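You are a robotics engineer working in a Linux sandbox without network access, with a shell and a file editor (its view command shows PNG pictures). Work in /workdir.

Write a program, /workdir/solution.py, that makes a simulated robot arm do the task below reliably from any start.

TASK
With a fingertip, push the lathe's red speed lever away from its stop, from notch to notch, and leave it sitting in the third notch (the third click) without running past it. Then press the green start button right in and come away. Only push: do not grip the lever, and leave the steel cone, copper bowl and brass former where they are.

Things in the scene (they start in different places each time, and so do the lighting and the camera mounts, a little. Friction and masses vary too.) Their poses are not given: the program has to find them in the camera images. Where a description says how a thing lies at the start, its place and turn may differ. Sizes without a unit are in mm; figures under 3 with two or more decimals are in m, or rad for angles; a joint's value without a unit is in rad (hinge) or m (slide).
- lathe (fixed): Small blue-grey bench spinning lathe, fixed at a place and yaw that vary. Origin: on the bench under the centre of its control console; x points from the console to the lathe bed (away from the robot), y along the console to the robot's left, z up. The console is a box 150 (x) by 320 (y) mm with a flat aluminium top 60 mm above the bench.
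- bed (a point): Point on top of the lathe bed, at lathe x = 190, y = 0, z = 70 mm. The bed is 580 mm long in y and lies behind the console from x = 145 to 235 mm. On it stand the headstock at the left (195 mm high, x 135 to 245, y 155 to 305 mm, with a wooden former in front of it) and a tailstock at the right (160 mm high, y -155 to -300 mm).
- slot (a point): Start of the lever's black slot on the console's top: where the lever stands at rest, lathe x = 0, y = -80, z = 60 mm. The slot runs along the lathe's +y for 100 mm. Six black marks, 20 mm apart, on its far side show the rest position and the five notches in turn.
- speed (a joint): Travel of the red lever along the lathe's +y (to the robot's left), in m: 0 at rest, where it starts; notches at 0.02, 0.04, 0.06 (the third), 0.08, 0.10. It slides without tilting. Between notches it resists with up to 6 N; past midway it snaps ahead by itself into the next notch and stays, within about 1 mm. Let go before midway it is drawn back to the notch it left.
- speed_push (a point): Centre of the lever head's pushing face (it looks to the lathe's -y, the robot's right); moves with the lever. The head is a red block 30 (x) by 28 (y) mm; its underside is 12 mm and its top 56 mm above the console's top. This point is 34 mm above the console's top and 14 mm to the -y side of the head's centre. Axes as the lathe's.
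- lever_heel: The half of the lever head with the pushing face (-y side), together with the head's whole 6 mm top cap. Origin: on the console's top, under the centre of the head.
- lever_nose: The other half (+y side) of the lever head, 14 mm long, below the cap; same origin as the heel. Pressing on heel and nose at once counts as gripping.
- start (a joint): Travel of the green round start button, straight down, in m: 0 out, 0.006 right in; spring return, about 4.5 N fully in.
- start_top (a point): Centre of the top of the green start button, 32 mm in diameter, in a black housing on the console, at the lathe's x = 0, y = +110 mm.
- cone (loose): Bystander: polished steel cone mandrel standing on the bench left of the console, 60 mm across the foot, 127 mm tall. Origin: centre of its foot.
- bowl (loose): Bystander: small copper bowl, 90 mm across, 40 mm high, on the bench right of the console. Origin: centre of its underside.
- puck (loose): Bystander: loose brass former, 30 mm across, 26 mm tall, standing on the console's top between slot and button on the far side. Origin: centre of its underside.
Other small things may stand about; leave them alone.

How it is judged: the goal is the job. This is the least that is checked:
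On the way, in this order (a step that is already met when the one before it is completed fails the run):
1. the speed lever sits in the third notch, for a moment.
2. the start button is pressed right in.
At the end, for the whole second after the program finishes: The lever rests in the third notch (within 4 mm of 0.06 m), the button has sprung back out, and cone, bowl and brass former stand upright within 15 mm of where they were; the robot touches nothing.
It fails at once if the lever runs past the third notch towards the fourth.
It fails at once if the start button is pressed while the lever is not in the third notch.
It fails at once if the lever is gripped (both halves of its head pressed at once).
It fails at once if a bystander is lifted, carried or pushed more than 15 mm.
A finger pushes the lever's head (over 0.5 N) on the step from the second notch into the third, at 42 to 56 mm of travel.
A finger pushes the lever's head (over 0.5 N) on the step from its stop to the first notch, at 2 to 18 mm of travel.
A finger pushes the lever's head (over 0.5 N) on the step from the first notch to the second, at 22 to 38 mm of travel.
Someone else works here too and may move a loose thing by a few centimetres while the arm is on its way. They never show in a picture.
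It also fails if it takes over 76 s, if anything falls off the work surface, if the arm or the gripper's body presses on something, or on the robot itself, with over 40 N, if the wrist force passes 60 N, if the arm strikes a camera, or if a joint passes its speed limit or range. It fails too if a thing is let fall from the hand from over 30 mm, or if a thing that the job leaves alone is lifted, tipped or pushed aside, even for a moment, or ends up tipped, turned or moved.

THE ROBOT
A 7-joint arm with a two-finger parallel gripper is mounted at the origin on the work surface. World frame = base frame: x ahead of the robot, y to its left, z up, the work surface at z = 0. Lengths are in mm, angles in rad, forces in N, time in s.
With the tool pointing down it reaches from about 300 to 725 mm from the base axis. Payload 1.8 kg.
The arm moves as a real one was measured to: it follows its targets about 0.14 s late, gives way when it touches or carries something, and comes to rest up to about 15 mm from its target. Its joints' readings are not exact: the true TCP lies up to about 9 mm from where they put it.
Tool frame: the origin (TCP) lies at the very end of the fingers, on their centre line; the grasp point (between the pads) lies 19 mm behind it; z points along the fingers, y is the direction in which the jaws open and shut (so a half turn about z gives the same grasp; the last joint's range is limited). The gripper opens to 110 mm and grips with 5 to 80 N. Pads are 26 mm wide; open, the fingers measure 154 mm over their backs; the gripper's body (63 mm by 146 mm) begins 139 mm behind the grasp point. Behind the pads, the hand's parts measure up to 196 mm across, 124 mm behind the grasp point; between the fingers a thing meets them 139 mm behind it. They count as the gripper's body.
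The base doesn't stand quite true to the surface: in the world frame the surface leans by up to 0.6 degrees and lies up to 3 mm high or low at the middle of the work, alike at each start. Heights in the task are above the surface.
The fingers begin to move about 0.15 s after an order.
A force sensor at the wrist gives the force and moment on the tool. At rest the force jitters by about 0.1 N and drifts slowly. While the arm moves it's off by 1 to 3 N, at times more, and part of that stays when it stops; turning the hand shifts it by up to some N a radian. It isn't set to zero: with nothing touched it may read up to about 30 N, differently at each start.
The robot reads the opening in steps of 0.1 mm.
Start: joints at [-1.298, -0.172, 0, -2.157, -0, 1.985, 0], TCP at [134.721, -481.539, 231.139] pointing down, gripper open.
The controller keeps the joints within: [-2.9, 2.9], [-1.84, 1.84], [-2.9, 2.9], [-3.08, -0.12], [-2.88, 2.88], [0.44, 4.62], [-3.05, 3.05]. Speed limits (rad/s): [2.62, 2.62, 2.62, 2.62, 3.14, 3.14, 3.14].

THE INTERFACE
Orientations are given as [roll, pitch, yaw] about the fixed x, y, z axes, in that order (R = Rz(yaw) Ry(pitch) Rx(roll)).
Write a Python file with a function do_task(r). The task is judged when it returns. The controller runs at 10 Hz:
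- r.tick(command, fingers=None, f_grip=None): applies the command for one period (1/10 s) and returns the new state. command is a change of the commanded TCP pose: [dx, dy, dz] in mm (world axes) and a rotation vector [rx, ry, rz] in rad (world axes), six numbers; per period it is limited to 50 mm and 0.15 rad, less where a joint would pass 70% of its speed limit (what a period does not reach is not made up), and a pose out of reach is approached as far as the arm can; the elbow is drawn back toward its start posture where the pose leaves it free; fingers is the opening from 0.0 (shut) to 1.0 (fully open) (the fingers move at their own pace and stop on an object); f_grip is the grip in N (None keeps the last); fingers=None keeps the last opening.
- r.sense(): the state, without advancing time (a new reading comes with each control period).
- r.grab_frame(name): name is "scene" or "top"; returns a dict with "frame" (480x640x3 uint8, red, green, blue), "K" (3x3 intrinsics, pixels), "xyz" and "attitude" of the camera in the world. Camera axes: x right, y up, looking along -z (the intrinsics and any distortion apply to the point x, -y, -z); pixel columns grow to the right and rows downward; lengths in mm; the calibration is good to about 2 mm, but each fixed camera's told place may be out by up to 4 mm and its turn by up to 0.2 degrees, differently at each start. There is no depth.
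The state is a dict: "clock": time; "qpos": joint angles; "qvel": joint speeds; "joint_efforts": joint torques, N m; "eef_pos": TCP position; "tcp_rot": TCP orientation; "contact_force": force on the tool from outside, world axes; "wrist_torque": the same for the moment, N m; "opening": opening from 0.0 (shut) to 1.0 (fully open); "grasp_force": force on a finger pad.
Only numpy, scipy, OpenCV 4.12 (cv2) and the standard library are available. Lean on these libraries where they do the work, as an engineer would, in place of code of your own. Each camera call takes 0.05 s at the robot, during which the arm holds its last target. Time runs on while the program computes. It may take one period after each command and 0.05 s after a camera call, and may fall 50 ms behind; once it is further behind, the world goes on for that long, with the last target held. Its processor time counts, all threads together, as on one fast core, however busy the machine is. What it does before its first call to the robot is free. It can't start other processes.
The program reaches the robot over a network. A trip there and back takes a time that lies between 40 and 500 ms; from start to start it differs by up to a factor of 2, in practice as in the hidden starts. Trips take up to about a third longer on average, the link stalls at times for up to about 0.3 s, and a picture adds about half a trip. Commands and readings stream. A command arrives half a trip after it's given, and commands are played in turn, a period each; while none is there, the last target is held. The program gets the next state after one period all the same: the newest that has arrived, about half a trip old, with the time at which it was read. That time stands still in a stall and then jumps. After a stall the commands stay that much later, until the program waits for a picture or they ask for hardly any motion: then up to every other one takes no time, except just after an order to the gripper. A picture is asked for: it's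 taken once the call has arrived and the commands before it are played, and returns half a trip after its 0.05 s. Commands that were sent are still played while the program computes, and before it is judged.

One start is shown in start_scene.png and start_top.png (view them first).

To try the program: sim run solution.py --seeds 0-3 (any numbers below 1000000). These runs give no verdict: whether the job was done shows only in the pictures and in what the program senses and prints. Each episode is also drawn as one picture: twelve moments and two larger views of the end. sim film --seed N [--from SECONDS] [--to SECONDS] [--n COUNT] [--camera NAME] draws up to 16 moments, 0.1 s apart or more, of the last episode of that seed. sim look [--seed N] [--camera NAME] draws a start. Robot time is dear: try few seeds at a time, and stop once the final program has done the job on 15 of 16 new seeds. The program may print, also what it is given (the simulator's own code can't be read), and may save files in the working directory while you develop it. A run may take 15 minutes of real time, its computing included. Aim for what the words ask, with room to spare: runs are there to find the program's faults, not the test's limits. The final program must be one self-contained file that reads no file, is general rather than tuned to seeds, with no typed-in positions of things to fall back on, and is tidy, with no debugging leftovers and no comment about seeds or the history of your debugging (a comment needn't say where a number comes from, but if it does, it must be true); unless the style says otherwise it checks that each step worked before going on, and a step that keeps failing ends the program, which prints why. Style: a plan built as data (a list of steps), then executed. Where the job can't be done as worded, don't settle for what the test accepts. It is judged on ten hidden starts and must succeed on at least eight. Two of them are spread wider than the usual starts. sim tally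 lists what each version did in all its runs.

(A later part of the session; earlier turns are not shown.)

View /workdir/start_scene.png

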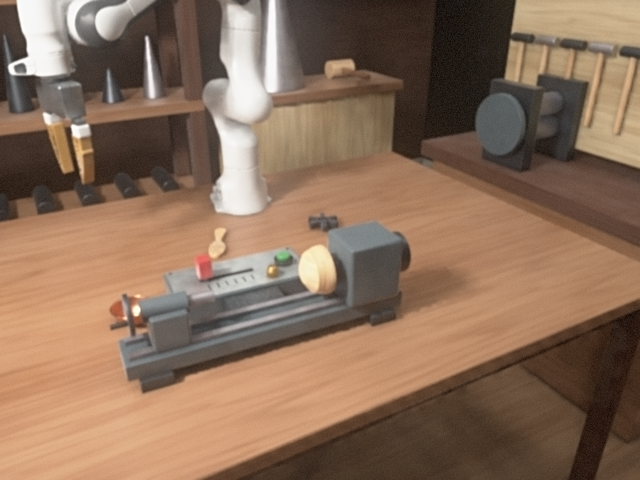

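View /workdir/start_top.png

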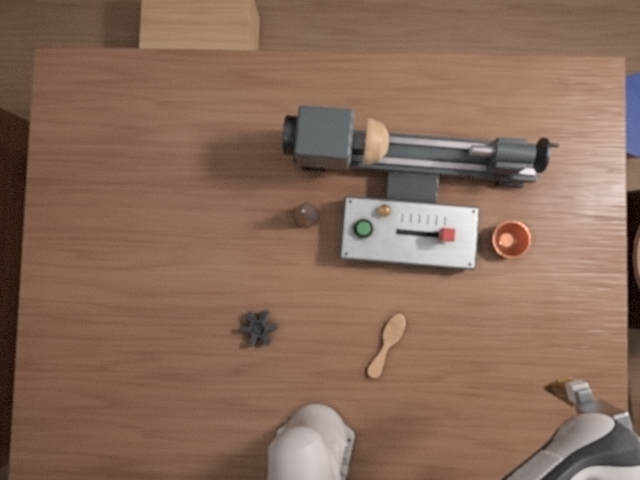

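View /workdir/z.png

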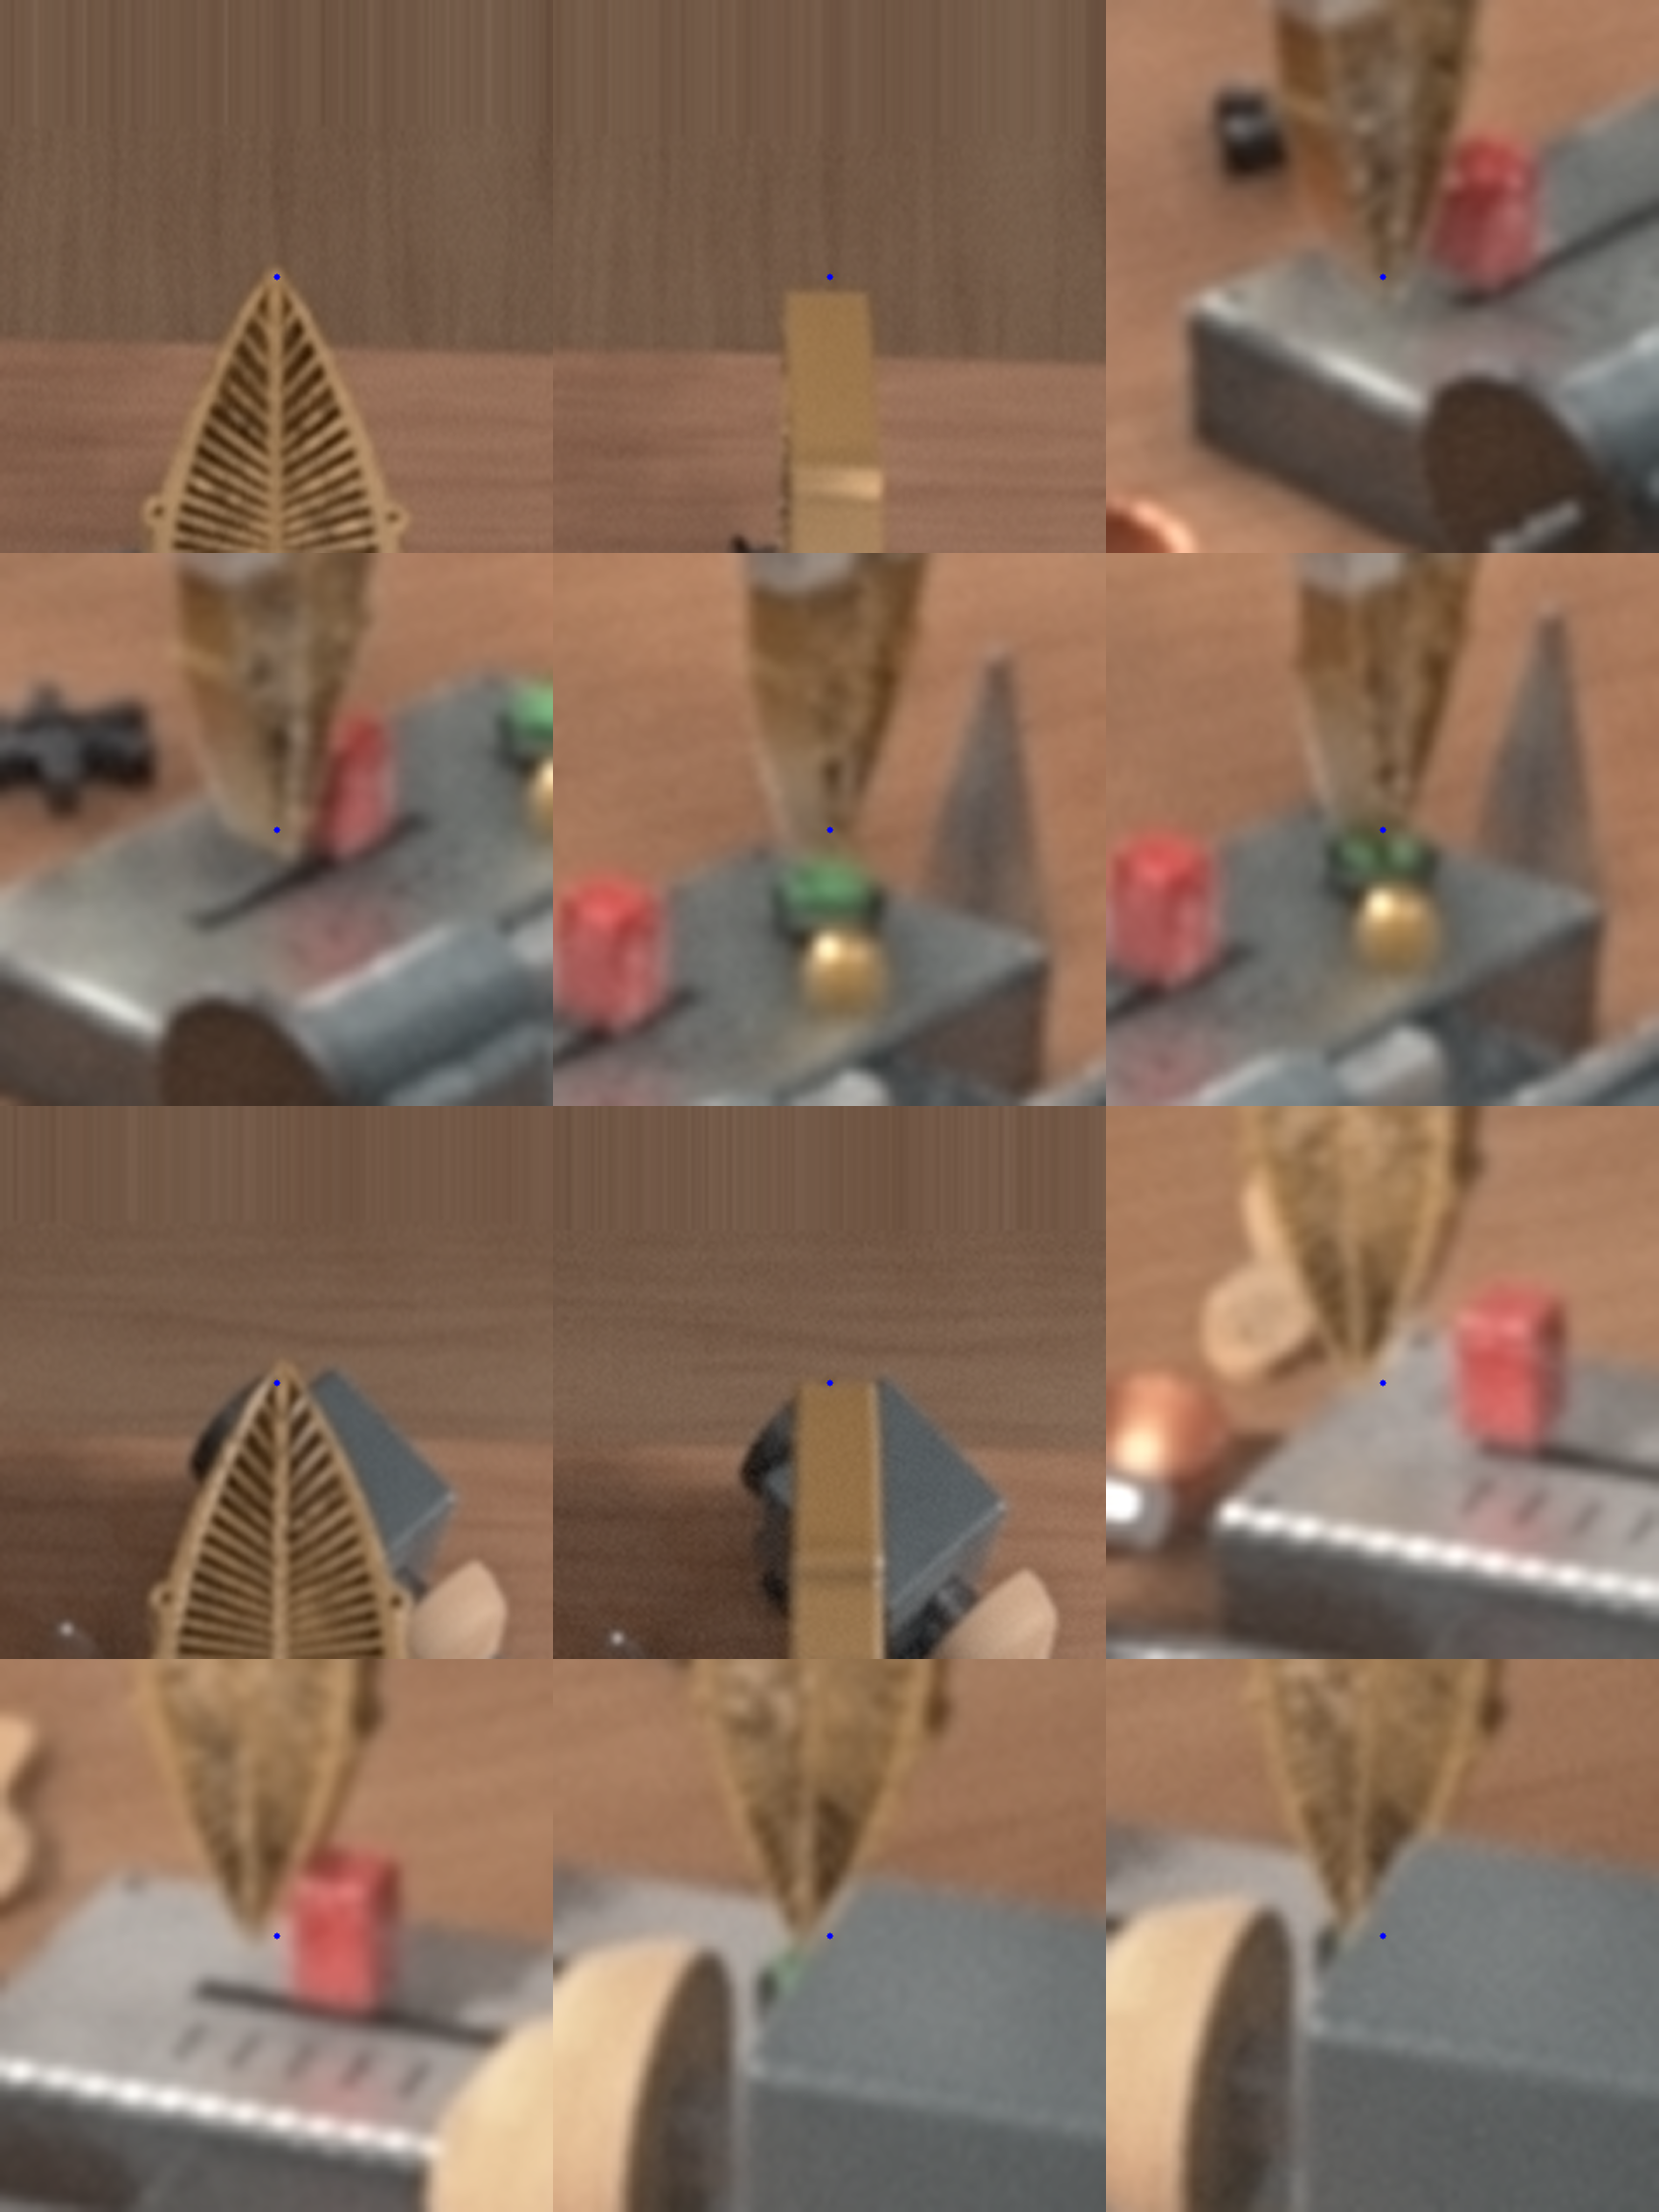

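```bash
cd /workdir; grep -E '^(touch)' e1_544.txt | awk 'NR%5==0'; grep -E '^(push|hold|back)' e1_544.txt | cut -c1-110 | head -130;  grep -E '^(press)' e1_544.txt | awk 'NR%2==0'| cut -c1-110
```

```text
touch 22.78 cmd [   0.  -130.    83.6] p [  -0.7 -131.3   82.9] F [-2.1  4.6 -7.7] T [0.15 0.1  0.03] [ 3.126  0.004 -0.81 ]
touch 23.27 cmd [   0.  -130.    80.1] p [  -0. -131.   83.] F [-2.3  4.6 -7.7] T [0.14 0.11 0.03] [ 3.127e+00  2.000e-03 -8.100e-01]
touch 23.78 cmd [   0.  -130.    76.6] p [  -0.4 -131.1   80.4] F [-2.   4.8 -7.2] T [0.14 0.12 0.03] [ 3.128e+00  2.000e-03 -8.100e-01]
touch 24.06 cmd [   0.  -130.    73.1] p [  -0.4 -131.1   78.4] F [-2.3  4.4 -8. ] T [0.13 0.12 0.02] [ 3.128e+00  2.000e-03 -8.100e-01]
touch 24.77 cmd [   0.  -130.    69.6] p [  -0.3 -131.    74.8] F [-2.5  4.2 -7.5] T [0.13 0.12 0.03] [ 3.128e+00  1.000e-03 -8.100e-01]
touch 25.28 cmd [   0.  -130.    66.1] p [  -0.3 -131.    71.1] F [-1.9  4.2 -7.4] T [0.14 0.11 0.03] [ 3.128e+00  2.000e-03 -8.100e-01]
touch 25.77 cmd [   0.  -130.    62.6] p [  -0.3 -131.    67.7] F [-2.4  4.6 -7.2] T [0.14 0.12 0.03] [ 3.128e+00  2.000e-03 -8.100e-01]
touch 26.28 cmd [   0.  -130.    59.1] p [  -0.2 -131.    66.5] F [-3.   4.1 -5.1] T [0.01 0.37 0.02] [ 3.128e+00  1.000e-03 -8.100e-01]
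touch 26.78 cmd [   0.  -130.    55.6] p [  -0.2 -131.    66.3] F [-3.4  3.6 -2.4] T [-0.12  0.64  0.03] [ 3.128e+00  1.000e-03 -8.100e-01]
touch 27.28 cmd [   0.  -130.    52.1] p [  -0.2 -131.    66.1] F [-4.5  3.4  0.1] T [-0.26  0.93  0.02] [ 3.128  0.    -0.81 ]
touch 27.78 cmd [   0.  -130.    51.4] p [-1.00e-01 -1.31e+02  6.59e+01] F [-5.2  3.3  2.4] T [-0.36  1.16  0.02] [ 3.129 -0.    -0.81 ]
touch 28.28 cmd [   0.  -130.    51.4] p [-1.00e-01 -1.31e+02  6.59e+01] F [-5.3  3.1  2.5] T [-0.37  1.16  0.02] [ 3.129 -0.    -0.81 ]
push 30.88 cmd [   0.  -129.2   92. ] p [   2.9 -129.7   85.2] F [-2.2  4.6 -7.6] T [0.13 0.14 0.04] [ 3.131 -
push 30.98 cmd [   0.  -128.4   92. ] p [   2.9 -129.6   85.2] F [-2.2  4.2 -7.7] T [0.13 0.13 0.02] [ 3.131 -
push 31.07 cmd [   0.  -127.6   92. ] p [   2.8 -129.4   85.2] F [-2.1  4.3 -7.8] T [0.12 0.13 0.03] [ 3.131 -
push 31.18 cmd [   0.  -126.8   92. ] p [   2.6 -128.8   85.2] F [-2.2  4.5 -7.7] T [0.12 0.13 0.04] [ 3.131 -
push 31.27 cmd [   0. -126.   92.] p [   2.3 -128.2   85.2] F [-2.3  4.8 -8.3] T [0.12 0.13 0.03] [ 3.131 -0.0
push 31.38 cmd [   0.  -125.2   92. ] p [   2.  -127.6   85.2] F [-2.2  4.5 -7.8] T [0.12 0.13 0.03] [ 3.131 -
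push 31.48 cmd [   0.  -124.4   92. ] p [   1.8 -127.    85.2] F [-2.3  4.3 -7.4] T [0.13 0.13 0.03] [ 3.132 -
push 31.57 cmd [   0.  -123.6   92. ] p [   1.6 -126.5   85.2] F [-2.1  4.1 -7.6] T [0.12 0.13 0.03] [ 3.132 -
push 31.68 cmd [   0.  -122.8   92. ] p [   1.3 -125.9   85.2] F [-2.3  4.5 -7.6] T [0.12 0.13 0.03] [ 3.132 -
push 31.77 cmd [   0. -122.   92.] p [   1.1 -125.4   85.2] F [-2.1  4.5 -7.5] T [0.13 0.13 0.03] [ 3.132 -0.0
push 31.88 cmd [   0.  -121.2   92. ] p [   0.9 -124.8   85.2] F [-2.3  4.5 -7.8] T [0.12 0.13 0.03] [ 3.132 -
push 31.98 cmd [   0.  -120.4   92. ] p [   0.8 -124.2   85.3] F [-2.1  4.5 -7.7] T [0.12 0.13 0.03] [ 3.132 -
push 32.08 cmd [   0.  -119.6   92. ] p [   0.8 -123.6   85.5] F [-2.2  4.5 -7.7] T [0.12 0.13 0.03] [ 3.133 -
push 32.18 cmd [   0.  -118.8   92. ] p [   0.9 -123.    85.7] F [-2.   4.4 -7.4] T [0.11 0.13 0.03] [ 3.133 -
push 32.28 cmd [   0. -118.   92.] p [   0.9 -122.3   85.9] F [-2.   4.6 -7.8] T [0.12 0.14 0.03] [ 3.133 -0.0
push 32.38 cmd [   0.  -117.2   92. ] p [   0.9 -121.8   86.1] F [-2.2  4.3 -7.6] T [0.12 0.14 0.03] [ 3.133 -
push 32.48 cmd [   0.  -116.4   92. ] p [   0.9 -121.1   86.3] F [-2.3  4.5 -7.3] T [0.12 0.14 0.03] [ 3.133 -
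push 32.58 cmd [   0.  -115.6   92. ] p [   0.9 -120.5   86.5] F [-2.2  4.5 -7.7] T [0.12 0.13 0.03] [ 3.134 -
push 32.67 cmd [   0.  -114.8   92. ] p [   0.9 -119.9   86.7] F [-2.   4.2 -7.6] T [0.11 0.14 0.03] [ 3.134 -
push 32.77 cmd [   0. -114.   92.] p [   0.8 -119.3   86.9] F [-2.1  4.4 -7.2] T [0.11 0.14 0.03] [ 3.134 -0.0
push 32.88 cmd [   0.  -113.2   92. ] p [   0.8 -118.7   87.1] F [-1.9  4.3 -7.7] T [0.11 0.15 0.02] [ 3.134 -
push 32.98 cmd [   0.  -112.4   92. ] p [   0.7 -118.1   87.3] F [-2.3  4.3 -7.5] T [0.11 0.14 0.03] [ 3.134 -
push 33.08 cmd [   0.  -111.6   92. ] p [   0.7 -117.5   87.5] F [-2.2  4.4 -7.5] T [0.11 0.14 0.04] [ 3.134 -
push 33.18 cmd [   0.  -110.8   92. ] p [   0.7 -116.9   87.7] F [-2.2  4.8 -7.4] T [0.11 0.14 0.03] [ 3.134 -
push 33.28 cmd [   0. -110.   92.] p [   0.6 -116.3   87.9] F [-2.3  4.8 -7.7] T [0.12 0.14 0.03] [ 3.134 -0.0
push 33.38 cmd [   0.  -109.2   92. ] p [   0.6 -115.8   88.1] F [-2.3  4.4 -7.8] T [0.13 0.14 0.03] [ 3.134 -
push 33.48 cmd [   0.  -108.4   92. ] p [   0.6 -115.2   88.3] F [-2.2  4.6 -7.7] T [0.12 0.15 0.03] [ 3.134 -
push 33.58 cmd [   0.  -107.6   92. ] p [   0.5 -114.7   88.5] F [-2.1  4.7 -7.7] T [0.12 0.15 0.03] [ 3.134 -
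push 33.68 cmd [   0.  -106.8   92. ] p [   0.5 -114.    88.8] F [-2.   4.5 -7.6] T [0.12 0.15 0.03] [ 3.135 -
push 33.78 cmd [   0. -106.   92.] p [   0.5 -113.5   89. ] F [-1.9  4.4 -7.8] T [0.12 0.15 0.04] [ 3.135 -0.0
push 33.88 cmd [   0.  -105.2   92. ] p [   0.4 -112.9   89.2] F [-1.9  4.2 -7.5] T [0.11 0.14 0.04] [ 3.135 -
push 33.98 cmd [   0.  -104.4   92. ] p [   0.4 -112.4   89.4] F [-2.   4.1 -7.6] T [0.1  0.15 0.03] [ 3.135 -
push 34.08 cmd [   0.  -103.6   92. ] p [   0.4 -111.8   89.6] F [-1.9  4.5 -7.4] T [0.11 0.16 0.03] [ 3.135 -
push 34.17 cmd [   0.  -102.8   92. ] p [   0.3 -111.2   89.8] F [-2.1  4.1 -7.6] T [0.11 0.14 0.02] [ 3.135 -
push 34.28 cmd [   0. -102.   92.] p [   0.2 -110.5   90. ] F [-2.3  4.3 -7.5] T [0.11 0.15 0.02] [ 3.135 -0.0
push 34.38 cmd [   0.  -101.2   92. ] p [ 1.000e-01 -1.097e+02  9.020e+01] F [-2.   4.1 -7.5] T [0.11 0.15 0.0
push 34.48 cmd [   0.  -100.4   92. ] p [  -0.  -109.2   90.4] F [-1.7  3.6 -7.7] T [-0.2   0.05  0.02] [ 3.13
push 34.58 cmd [  0.  -99.6  92. ] p [-1.000e-01 -1.092e+02  9.050e+01] F [-1.7  3.4 -7.8] T [-0.16  0.1   0.0
push 34.67 cmd [  0.  -98.8  92. ] p [  -0.2 -109.1   90.6] F [-2.   3.3 -7.5] T [-0.25  0.09  0.02] [ 3.135 -
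push 34.77 cmd [  0. -98.  92.] p [  -0.2 -109.    90.7] F [-1.7  3.3 -7.3] T [-0.34  0.06  0.02] [ 3.135 -0.0
push 34.88 cmd [  0.  -97.2  92. ] p [  -0.3 -108.8   90.7] F [-2.1  2.7 -7.5] T [-0.45  0.05  0.01] [ 3.135 -
push 34.98 cmd [  0.  -96.4  92. ] p [  -0.3 -108.6   90.7] F [-1.7  2.2 -7.7] T [-0.54  0.04  0.02] [ 3.134 -
push 35.08 cmd [  0.  -95.6  92. ] p [  -0.3 -108.5   90.7] F [-1.4  1.9 -7.5] T [-0.66  0.03  0.02] [ 3.134 -
push 35.17 cmd [  0.  -94.8  92. ] p [  -0.3 -108.3   90.7] F [-1.5  1.6 -7.6] T [-0.74  0.03  0.02] [ 3.134 -
push 35.28 cmd [  0. -94.  92.] p [  -0.4 -108.1   90.7] F [-2.   1.2 -7.4] T [-0.86  0.01  0.02] [ 3.134 -0.0
push 35.38 cmd [  0.  -93.2  92. ] p [  -0.4 -107.9   90.7] F [-1.6  1.1 -7.2] T [-0.95  0.    0.02] [ 3.134 -
push 35.48 cmd [  0.  -92.4  92. ] p [  -0.4 -107.7   90.7] F [-1.7  0.5 -7.4] T [-1.06 -0.01  0.02] [ 3.133 -
push 35.58 cmd [  0.  -91.6  92. ] p [  -0.5 -107.6   90.7] F [-1.3  0.3 -7.1] T [-1.16 -0.02  0.02] [ 3.133 -
push 35.67 cmd [  0.  -90.8  92. ] p [  -0.5 -107.4   90.7] F [-1.4 -0.  -7.2] T [-1.24 -0.03  0.02] [ 3.133 -
push 35.78 cmd [  0. -90.  92.] p [  -0.5 -107.2   90.7] F [-1.4 -0.3 -7.2] T [-1.36 -0.04  0.01] [ 3.133 -0.0
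push 35.88 cmd [  0.  -89.2  92. ] p [  -0.5 -107.    90.7] F [-1.6 -1.  -7. ] T [-1.46 -0.04  0.01] [ 3.132 -
push 35.98 cmd [  0.  -88.4  92. ] p [  -0.6 -106.8   90.7] F [-1.5 -1.  -6.9] T [-1.55 -0.06  0.02] [ 3.132 -
push 36.08 cmd [  0.  -87.6  92. ] p [  -0.6 -106.6   90.7] F [-1.6 -1.3 -6.6] T [-1.65 -0.06  0.02] [ 3.132 -
push 36.18 cmd [  0.  -86.8  92. ] p [  -0.6 -106.4   90.7] F [-1.5 -1.8 -6.9] T [-1.74 -0.08  0.02] [ 3.132 -
push 36.28 cmd [  0. -86.  92.] p [  -0.6 -106.2   90.7] F [-1.5 -2.  -6.8] T [-1.84 -0.08  0.02] [ 3.131 -0.0
push 36.38 cmd [  0.  -85.2  92. ] p [  -0.7 -106.    90.7] F [-1.5 -2.3 -7. ] T [-1.94 -0.09  0.02] [ 3.131e+
push 36.48 cmd [  0.  -84.4  92. ] p [  -0.7 -105.8   90.7] F [-1.3 -2.5 -6.9] T [-2.03 -0.1   0.03] [ 3.131e+
push 36.58 cmd [  0.  -83.6  92. ] p [  -0.7 -105.6   90.7] F [-1.4 -2.8 -6.5] T [-2.13 -0.11  0.03] [ 3.131e+
push 36.68 cmd [  0.  -82.8  92. ] p [  -0.8 -105.4   90.7] F [-1.4 -3.2 -6.8] T [-2.22 -0.11  0.03] [ 3.131e+
push 36.78 cmd [  0. -82.  92.] p [  -0.8 -105.1   90.7] F [-1.5 -3.5 -6.6] T [-2.31 -0.12  0.03] [ 3.13e+00 -
push 36.88 cmd [  0.  -81.2  92. ] p [  -0.8 -104.9   90.8] F [-1.5 -4.  -6.5] T [-2.39 -0.13  0.03] [ 3.13e+0
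push 36.98 cmd [  0.  -80.4  92. ] p [  -0.8 -104.6   90.8] F [-1.4 -3.7 -6.4] T [-2.48 -0.15  0.04] [ 3.13  -
push 37.08 cmd [  0.  -79.6  92. ] p [  -0.9 -104.4   90.8] F [-1.2 -4.3 -6.4] T [-2.55 -0.15  0.04] [ 3.13  -
push 37.18 cmd [  0.  -78.8  92. ] p [  -0.9 -104.    90.8] F [-1.3 -4.5 -6.4] T [-2.63 -0.16  0.03] [ 3.129  
push 37.27 cmd [  0. -78.  92.] p [  -0.9 -103.8   90.8] F [-1.1 -4.7 -6.3] T [-2.7  -0.17  0.03] [ 3.129e+00 
push 37.38 cmd [  0.  -77.2  92. ] p [  -0.9 -103.4   90.8] F [-1.  -4.9 -6.2] T [-2.77 -0.17  0.04] [ 3.129e+
push 37.48 cmd [  0.  -76.4  92. ] p [  -1.  -103.    90.8] F [-1.  -5.1 -6.5] T [-2.81 -0.18  0.04] [ 3.129e+
push 37.58 cmd [  0.  -75.6  92. ] p [  -1.  -102.5   90.8] F [-1.1 -5.2 -6.5] T [-2.84 -0.17  0.04] [ 3.129e+
push 37.68 cmd [  0.  -74.8  92. ] p [  -1.  -101.9   90.8] F [-1.2 -5.2 -6.3] T [-2.84 -0.17  0.04] [ 3.129e+
push 37.78 cmd [  0. -74.  92.] p [  -1.  -101.    90.8] F [-1.2 -4.9 -6.2] T [-2.74 -0.15  0.05] [ 3.129e+00 
push 37.88 cmd [  0.  -73.2  92. ] p [ -1.  -99.8  90.8] F [-1.5 -4.5 -6.2] T [-2.47 -0.16  0.05] [ 3.129e+00 
push 37.98 cmd [  0.  -72.4  92. ] p [ -1.1 -97.8  90.9] F [-0.8 -1.8 -7.2] T [-1.83 -0.19  0.03] [ 3.129e+00 
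push 38.08 cmd [  0.  -71.6  92. ] p [ -1.2 -94.1  91.1] F [-1.   0.7 -6.8] T [-0.93 -0.18  0.02] [ 3.129  0. 
push 38.18 cmd [  0.  -70.8  92. ] p [ -1.3 -89.5  91.3] F [-1.  -0.1 -6.7] T [-1.32 -0.31  0.01] [ 3.13e+00 -
push 38.28 cmd [  0. -70.  92.] p [ -1.2 -87.6  91.2] F [-1.9 -0.1 -6.8] T [-1.35  0.02  0.03] [ 3.13e+00 -1.0
push 38.38 cmd [  0.  -69.2  92. ] p [ -1.2 -87.1  91.3] F [-1.3 -0.3 -6.5] T [-1.36 -0.03  0.02] [ 3.13e+00 -
push 38.48 cmd [  0.  -68.4  92. ] p [ -1.2 -86.8  91.3] F [-1.5 -0.3 -7. ] T [-1.41 -0.08  0.02] [ 3.13e+00 -
push 38.58 cmd [  0.  -67.6  92. ] p [ -1.2 -86.6  91.3] F [-1.9 -0.9 -6.6] T [-1.54 -0.    0.02] [ 3.13e+00 -
push 38.67 cmd [  0.  -66.8  92. ] p [ -1.2 -86.3  91.3] F [-1.8 -1.1 -6.7] T [-1.64  0.01  0.03] [ 3.13e+00 -
push 38.78 cmd [  0. -66.  92.] p [ -1.2 -86.1  91.3] F [-1.6 -1.4 -6.4] T [-1.76  0.03  0.03] [ 3.131e+00 -2.
push 38.88 cmd [  0.  -65.2  92. ] p [ -1.2 -85.9  91.3] F [-1.8 -2.2 -6.3] T [-1.86  0.03  0.03] [ 3.131e+00 
push 38.98 cmd [  0.  -64.4  92. ] p [ -1.2 -85.6  91.3] F [-1.8 -1.8 -6.2] T [-1.95  0.01  0.03] [ 3.13e+00 -
push 39.08 cmd [  0.  -63.6  92. ] p [ -1.2 -85.4  91.3] F [-1.8 -2.3 -6.2] T [-2.04  0.02  0.02] [ 3.13e+00 -
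push 39.18 cmd [  0.  -62.8  92. ] p [ -1.3 -85.2  91.3] F [-2.1 -2.9 -6.1] T [-2.13  0.01  0.04] [ 3.13e+00 -
push 39.28 cmd [  0. -62.  92.] p [ -1.3 -85.   91.3] F [-1.9 -3.3 -6. ] T [-2.23 -0.01  0.04] [ 3.13  -0.    
push 39.38 cmd [  0.  -61.2  92. ] p [ -1.3 -84.8  91.3] F [-1.7 -3.3 -6.1] T [-2.32 -0.    0.03] [ 3.129e+00 
push 39.48 cmd [  0.  -60.4  92. ] p [ -1.3 -84.5  91.3] F [-1.9 -3.7 -5.9] T [-2.41 -0.02  0.03] [ 3.129e+00 
push 39.58 cmd [  0.  -59.6  92. ] p [ -1.4 -84.3  91.3] F [-1.9 -4.  -5.9] T [-2.49 -0.03  0.04] [ 3.129e+00 
push 39.68 cmd [  0.  -58.8  92. ] p [ -1.4 -84.   91.3] F [-1.8 -3.9 -5.5] T [-2.58 -0.04  0.04] [ 3.129e+00 
push 39.77 cmd [  0. -58.  92.] p [ -1.4 -83.7  91.3] F [-1.8 -4.5 -5.6] T [-2.64 -0.04  0.04] [ 3.128e+00  2.
push 39.88 cmd [  0.  -57.2  92. ] p [ -1.4 -83.4  91.3] F [-1.5 -4.8 -5.6] T [-2.71 -0.05  0.05] [ 3.128e+00 
push 39.98 cmd [  0.  -56.4  92. ] p [ -1.5 -83.   91.3] F [-1.8 -4.8 -5.9] T [-2.78 -0.06  0.05] [ 3.128e+00 
push 40.08 cmd [  0.  -55.6  92. ] p [ -1.5 -82.6  91.3] F [-1.7 -5.2 -6. ] T [-2.82 -0.06  0.05] [ 3.128  0.0
push 40.18 cmd [  0.  -54.8  92. ] p [ -1.5 -82.1  91.4] F [-1.5 -4.8 -6. ] T [-2.84 -0.06  0.05] [ 3.128  0.0
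push 40.28 cmd [  0. -54.  92.] p [ -1.5 -81.4  91.4] F [-1.9 -4.8 -5.6] T [-2.81 -0.06  0.05] [ 3.127  0.004 
push 40.38 cmd [  0.  -53.2  92. ] p [ -1.5 -80.5  91.4] F [-1.9 -4.7 -5.7] T [-2.7  -0.04  0.05] [ 3.127  0.0
push 40.48 cmd [  0.  -52.4  92. ] p [ -1.6 -79.2  91.4] F [-1.1 -3.7 -5.9] T [-2.39 -0.07  0.05] [ 3.128  0.0
push 40.58 cmd [  0.  -51.6  92. ] p [ -1.6 -77.   91.4] F [-1.2 -1.4 -7.3] T [-1.63 -0.14  0.04] [ 3.128e+00 
push 40.67 cmd [  0.  -50.8  92. ] p [ -1.7 -73.4  91.5] F [-0.4  0.4 -8. ] T [-0.89 -0.2   0.02] [ 3.128e+00 
push 40.78 cmd [  0. -50.  92.] p [ -1.7 -68.8  91.6] F [-0.7 -0.4 -7.2] T [-1.41 -0.28  0.02] [ 3.129e+00  1.
push 40.88 cmd [  0.  -49.2  92. ] p [ -1.5 -67.3  91.5] F [-2.5 -0.4 -5.7] T [-1.37  0.17  0.04] [ 3.129e+00 
push 40.98 cmd [  0.  -48.4  92. ] p [ -1.6 -66.8  91.6] F [-1.6 -0.6 -6.8] T [-1.38 -0.05  0.03] [ 3.129e+00 
push 41.08 cmd [  0.  -47.6  92. ] p [ -1.6 -66.5  91.6] F [-1.9 -0.9 -6.3] T [-1.46  0.01  0.02] [ 3.129e+00 
push 41.18 cmd [  0.  -46.8  92. ] p [ -1.6 -66.3  91.6] F [-2.  -1.2 -6.3] T [-1.59  0.06  0.03] [ 3.129  0. 
push 41.28 cmd [  0. -46.  92.] p [ -1.6 -66.   91.6] F [-1.8 -1.4 -6.5] T [-1.69  0.05  0.03] [ 3.13   0.    
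push 41.38 cmd [  0.  -45.2  92. ] p [ -1.6 -65.8  91.6] F [-2.2 -1.9 -6. ] T [-1.8   0.1   0.03] [ 3.13   0. 
push 41.48 cmd [  0.  -44.4  92. ] p [ -1.6 -65.6  91.6] F [-2.3 -1.7 -6.1] T [-1.91  0.11  0.04] [ 3.13   0. 
push 41.58 cmd [  0.  -43.6  92. ] p [ -1.6 -65.3  91.6] F [-1.9 -2.3 -5.9] T [-2.01  0.08  0.04] [ 3.13   0. 
push 41.68 cmd [  0.  -42.8  92. ] p [ -1.6 -65.1  91.6] F [-2.3 -2.8 -5.9] T [-2.1   0.08  0.04] [ 3.129e+00 
push 41.78 cmd [  0. -42.  92.] p [ -1.6 -64.9  91.6] F [-2.2 -3.  -5.8] T [-2.2   0.06  0.04] [ 3.129e+00  1.
hold 41.88 cmd [  0. -42.  92.] p [ -1.7 -64.7  91.6] F [-2.3 -3.4 -5.7] T [-2.27  0.06  0.04] [ 3.129e+00  2.
hold 41.98 cmd [  0. -42.  92.] p [ -1.7 -64.5  91.6] F [-1.7 -3.3 -5.9] T [-2.31  0.06  0.04] [ 3.128e+00  2.
hold 42.08 cmd [  0. -42.  92.] p [ -1.7 -64.4  91.6] F [-1.8 -3.3 -5.8] T [-2.31  0.06  0.04] [ 3.128e+00  3.
hold 42.17 cmd [  0. -42.  92.] p [ -1.7 -64.3  91.6] F [-1.8 -3.3 -5.7] T [-2.32  0.06  0.05] [ 3.128e+00  3.
hold 42.27 cmd [  0. -42.  92.] p [ -1.7 -64.3  91.6] F [-1.8 -3.4 -5.8] T [-2.32  0.04  0.04] [ 3.128e+00  3.
hold 42.38 cmd [  0. -42.  92.] p [ -1.7 -64.2  91.6] F [-1.9 -3.6 -5.8] T [-2.32  0.04  0.04] [ 3.128e+00  3.
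hold 42.48 cmd [  0. -42.  92.] p [ -1.7 -64.2  91.6] F [-1.5 -3.3 -5.9] T [-2.33  0.03  0.04] [ 3.128e+00  3.
hold 42.58 cmd [  0. -42.  92.] p [ -1.7 -64.2  91.6] F [-1.8 -3.4 -5.8] T [-2.33  0.03  0.05] [ 3.128e+00  3.
hold 42.68 cmd [  0. -42.  92.] p [ -1.7 -64.2  91.6] F [-1.7 -3.6 -5.7] T [-2.34  0.02  0.04] [ 3.128e+00  3.
hold 42.78 cmd [  0. -42.  92.] p [ -1.7 -64.1  91.6] F [-1.8 -3.4 -5.8] T [-2.33  0.01  0.05] [ 3.128e+00  3.
hold 43.23 cmd [  0. -42.  92.] p [ -1.7 -64.1  91.6] F [-1.8 -3.5 -5.6] T [-2.33  0.02  0.04] [ 3.128e+00  3.
back 43.32 cmd [  0.  -45.9  92. ] p [ -1.7 -64.1  91.6] F [-1.9 -3.4 -5.8] T [-2.34  0.02  0.04] [ 3.128e+00 
back 43.42 cmd [  0.  -53.1  92. ] p [ -1.6 -64.3  91.6] F [-2.4 -2.1 -5.9] T [-1.9   0.23  0.04] [ 3.128e+00 
back 43.52 cmd [  0. -57.  92.] p [ -1.5 -64.6  91.6] F [-3.5  0.1 -6. ] T [-1.17  0.53  0.05] [ 3.128e+00  3.
back 43.62 cmd [  0. -57.  92.] p [ -1.4 -64.8  91.6] F [-4.1  1.6 -6.2] T [-0.77  0.65  0.05] [ 3.128e+00  3.
back 43.73 cmd [  0. -57.  92.] p [ -1.3 -64.9  91.6] F [-3.8  1.8 -6.5] T [-0.69  0.6   0.05] [ 3.128e+00  3.
back 43.82 cmd [  0. -57.  92.] p [ -1.3 -65.   91.6] F [-3.5  2.3 -6.4] T [-0.6   0.52  0.05] [ 3.128e+00  3.
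back 43.88 cmd [  0. -57.  92.] p [ -1.3 -65.   91.6] F [-3.2  2.  -6.5] T [-0.61  0.51  0.06] [ 3.128e+00  3.
back 44.02 cmd [  0. -57.  92.] p [ -1.3 -65.   91.6] F [-3.4  2.3 -6.5] T [-0.61  0.5   0.05] [ 3.128e+00  3.
back 44.12 cmd [  0.  -57.  101.4] p [ -1.3 -65.   91.6] F [-3.4  1.9 -6.5] T [-0.61  0.51  0.05] [ 3.128e+00 
press 47.60 cmd [  0. 110. 105.] p [ -1.  109.9  98.9] F [-2.2  4.6 -7.6] T [0.12 0.09 0.03] [ 3.14   0.013 -0
press 47.79 cmd [  0.  110.  104.3] p [ -0.8 109.7  98.8] F [-2.3  4.6 -7.7] T [0.11 0.09 0.03] [ 3.139  0.012
press 48.00 cmd [  0.  110.  102.9] p [ -0.6 109.6  98.8] F [-2.3  4.5 -7.6] T [0.12 0.1  0.03] [ 3.139  0.011
press 48.20 cmd [  0.  110.  101.5] p [ -0.3 109.6  98.8] F [-2.1  4.6 -7.5] T [0.12 0.1  0.02] [ 3.138  0.01 
press 48.40 cmd [  0.  110.  100.1] p [  0.  109.5  98.9] F [-2.2  4.8 -7.6] T [0.12 0.11 0.03] [ 3.138  0.009
press 48.59 cmd [  0.  110.   98.7] p [  0.3 109.5  98.9] F [-2.   4.3 -7.4] T [0.12 0.11 0.03] [ 3.138  0.008
press 48.80 cmd [  0.  110.   97.3] p [  0.6 109.5  98.9] F [-2.3  4.6 -7.6] T [0.12 0.1  0.03] [ 3.138  0.007
press 49.00 cmd [  0.  110.   95.9] p [  0.6 109.3  98.2] F [-1.7  4.5 -7.4] T [0.12 0.11 0.03] [ 3.137  0.006
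press 49.20 cmd [  0.  110.   94.5] p [  0.5 109.   97. ] F [-2.6  4.5 -7.5] T [0.13 0.12 0.03] [ 3.137  0.006
press 49.40 cmd [  0.  110.   93.1] p [  0.5 108.9  95.5] F [-2.   4.2 -7.5] T [0.13 0.11 0.03] [ 3.137  0.005
press 49.60 cmd [  0.  110.   91.7] p [  0.6 108.9  94. ] F [-2.6  4.9 -7.2] T [0.13 0.11 0.03] [ 3.136  0.005
press 49.80 cmd [  0.  110.   90.3] p [  0.7 108.8  92.6] F [-1.9  4.5 -7.5] T [0.13 0.12 0.02] [ 3.136  0.005
press 50.00 cmd [  0.  110.   88.9] p [  0.8 108.8  91.3] F [-2.   4.5 -7. ] T [0.12 0.15 0.04] [ 3.136  0.004
press 50.20 cmd [  0.  110.   87.5] p [  0.8 108.8  91.1] F [-2.5  4.4 -6.4] T [0.05 0.22 0.03] [ 3.135  0.004
press 50.40 cmd [  0.  110.   86.1] p [  0.8 108.8  90.7] F [-2.3  4.7 -6.2] T [0.07 0.22 0.02] [ 3.136e+00  3
press 50.59 cmd [  0.  110.   84.7] p [  0.8 108.8  90. ] F [-2.6  4.3 -5.8] T [0.05 0.24 0.03] [ 3.136e+00  3
press 50.73 cmd [  0.  110.   83.3] p [  0.8 108.8  89.5] F [-2.7  4.3 -5.4] T [0.06 0.27 0.02] [ 3.136e+00  2
press 51.00 cmd [  0.  110.   81.9] p [  0.9 108.8  88.5] F [-2.6  4.3 -5.1] T [0.03 0.3  0.03] [ 3.136e+00  2
press 51.20 cmd [  0.  110.   80.5] p [  0.9 108.8  87.9] F [-2.5  4.2 -4.9] T [0.02 0.33 0.02] [ 3.136e+00  2
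press 51.39 cmd [  0.  110.   79.1] p [  0.9 108.8  87.2] F [-2.9  4.3 -4.4] T [0.01 0.36 0.02] [ 3.136e+00  1
press 51.60 cmd [  0.  110.   77.7] p [  0.9 108.8  86.4] F [-3.   4.4 -4.3] T [-0.01  0.38  0.03] [ 3.136e+00
press 51.79 cmd [  0.  110.   76.3] p [  0.9 108.8  85.7] F [-2.7  4.1 -3.8] T [-0.03  0.41  0.03] [ 3.136e+00
press 52.00 cmd [  0.  110.   74.9] p [  0.9 108.8  85. ] F [-2.8  4.1 -3.1] T [-0.06  0.44  0.03] [ 3.136  0.
press 52.20 cmd [  0.  110.   73.5] p [  0.9 108.8  84.8] F [-3.3  3.7 -2.6] T [-0.13  0.52  0.02] [ 3.136 -0.
press 52.40 cmd [  0.  110.   72.1] p [  0.9 108.8  84.7] F [-3.5  3.6 -1.6] T [-0.2   0.6   0.02] [ 3.136 -0.
press 52.59 cmd [  0.  110.   70.7] p [  0.9 108.8  84.6] F [-3.5  3.3 -0.8] T [-0.25  0.65  0.03] [ 3.136 -0.
press 52.79 cmd [  0.  110.   69.3] p [  0.9 108.8  84.5] F [-3.8  3.4  0.1] T [-0.32  0.73  0.02] [ 3.136e+00
press 53.00 cmd [  0.  110.   67.9] p [  1.  108.8  84.4] F [-4.1  3.   1.2] T [-0.39  0.8   0.02] [ 3.136e+00
press 53.20 cmd [  0.  110.   66.5] p [  1.  108.8  84.4] F [-4.1  2.8  1.9] T [-0.45  0.88  0.02] [ 3.136e+00
press 53.39 cmd [  0.  110.   65.1] p [  1.  108.9  84.3] F [-4.3  2.8  2.6] T [-0.52  0.94  0.02] [ 3.136e+00
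press 53.60 cmd [  0.  110.   63.7] p [  1.  108.9  84.2] F [-4.6  2.6  3.7] T [-0.58  1.01  0.02] [ 3.136e+00
press 53.80 cmd [  0.  110.   62.3] p [  1.  108.9  84.2] F [-4.9  2.5  4.5] T [-0.64  1.09  0.01] [ 3.136e+00
press 53.99 cmd [  0.  110.   60.9] p [  1.  108.9  84.1] F [-5.   2.2  5.4] T [-0.71  1.15  0.02] [ 3.136e+00
press 54.20 cmd [  0.  110.   59.5] p [  1.  108.9  84. ] F [-5.1  2.1  6.5] T [-0.78  1.23  0.02] [ 3.136e+00
press 54.40 cmd [  0.  110.   59.5] p [  1.  108.9  84. ] F [-5.3  1.9  7.2] T [-0.83  1.29  0.02] [ 3.136e+00
press 54.60 cmd [  0.  110.   59.5] p [  1.  108.9  84. ] F [-5.4  1.9  7.2] T [-0.83  1.29  0.02] [ 3.136e+00
press 54.80 cmd [  0.  110.   59.5] p [  1.  108.9  84. ] F [-5.4  1.8  7.2] T [-0.83  1.29  0.02] [ 3.136e+00
press 55.00 cmd [  0.  110.   59.5] p [  1.  108.9  84. ] F [-5.5  2.   7.2] T [-0.83  1.29  0.01] [ 3.136e+00
press 55.20 cmd [  0.  110.   59.5] p [  1.  108.9  84. ] F [-5.4  1.9  7.2] T [-0.83  1.29  0.02] [ 3.136e+00
```

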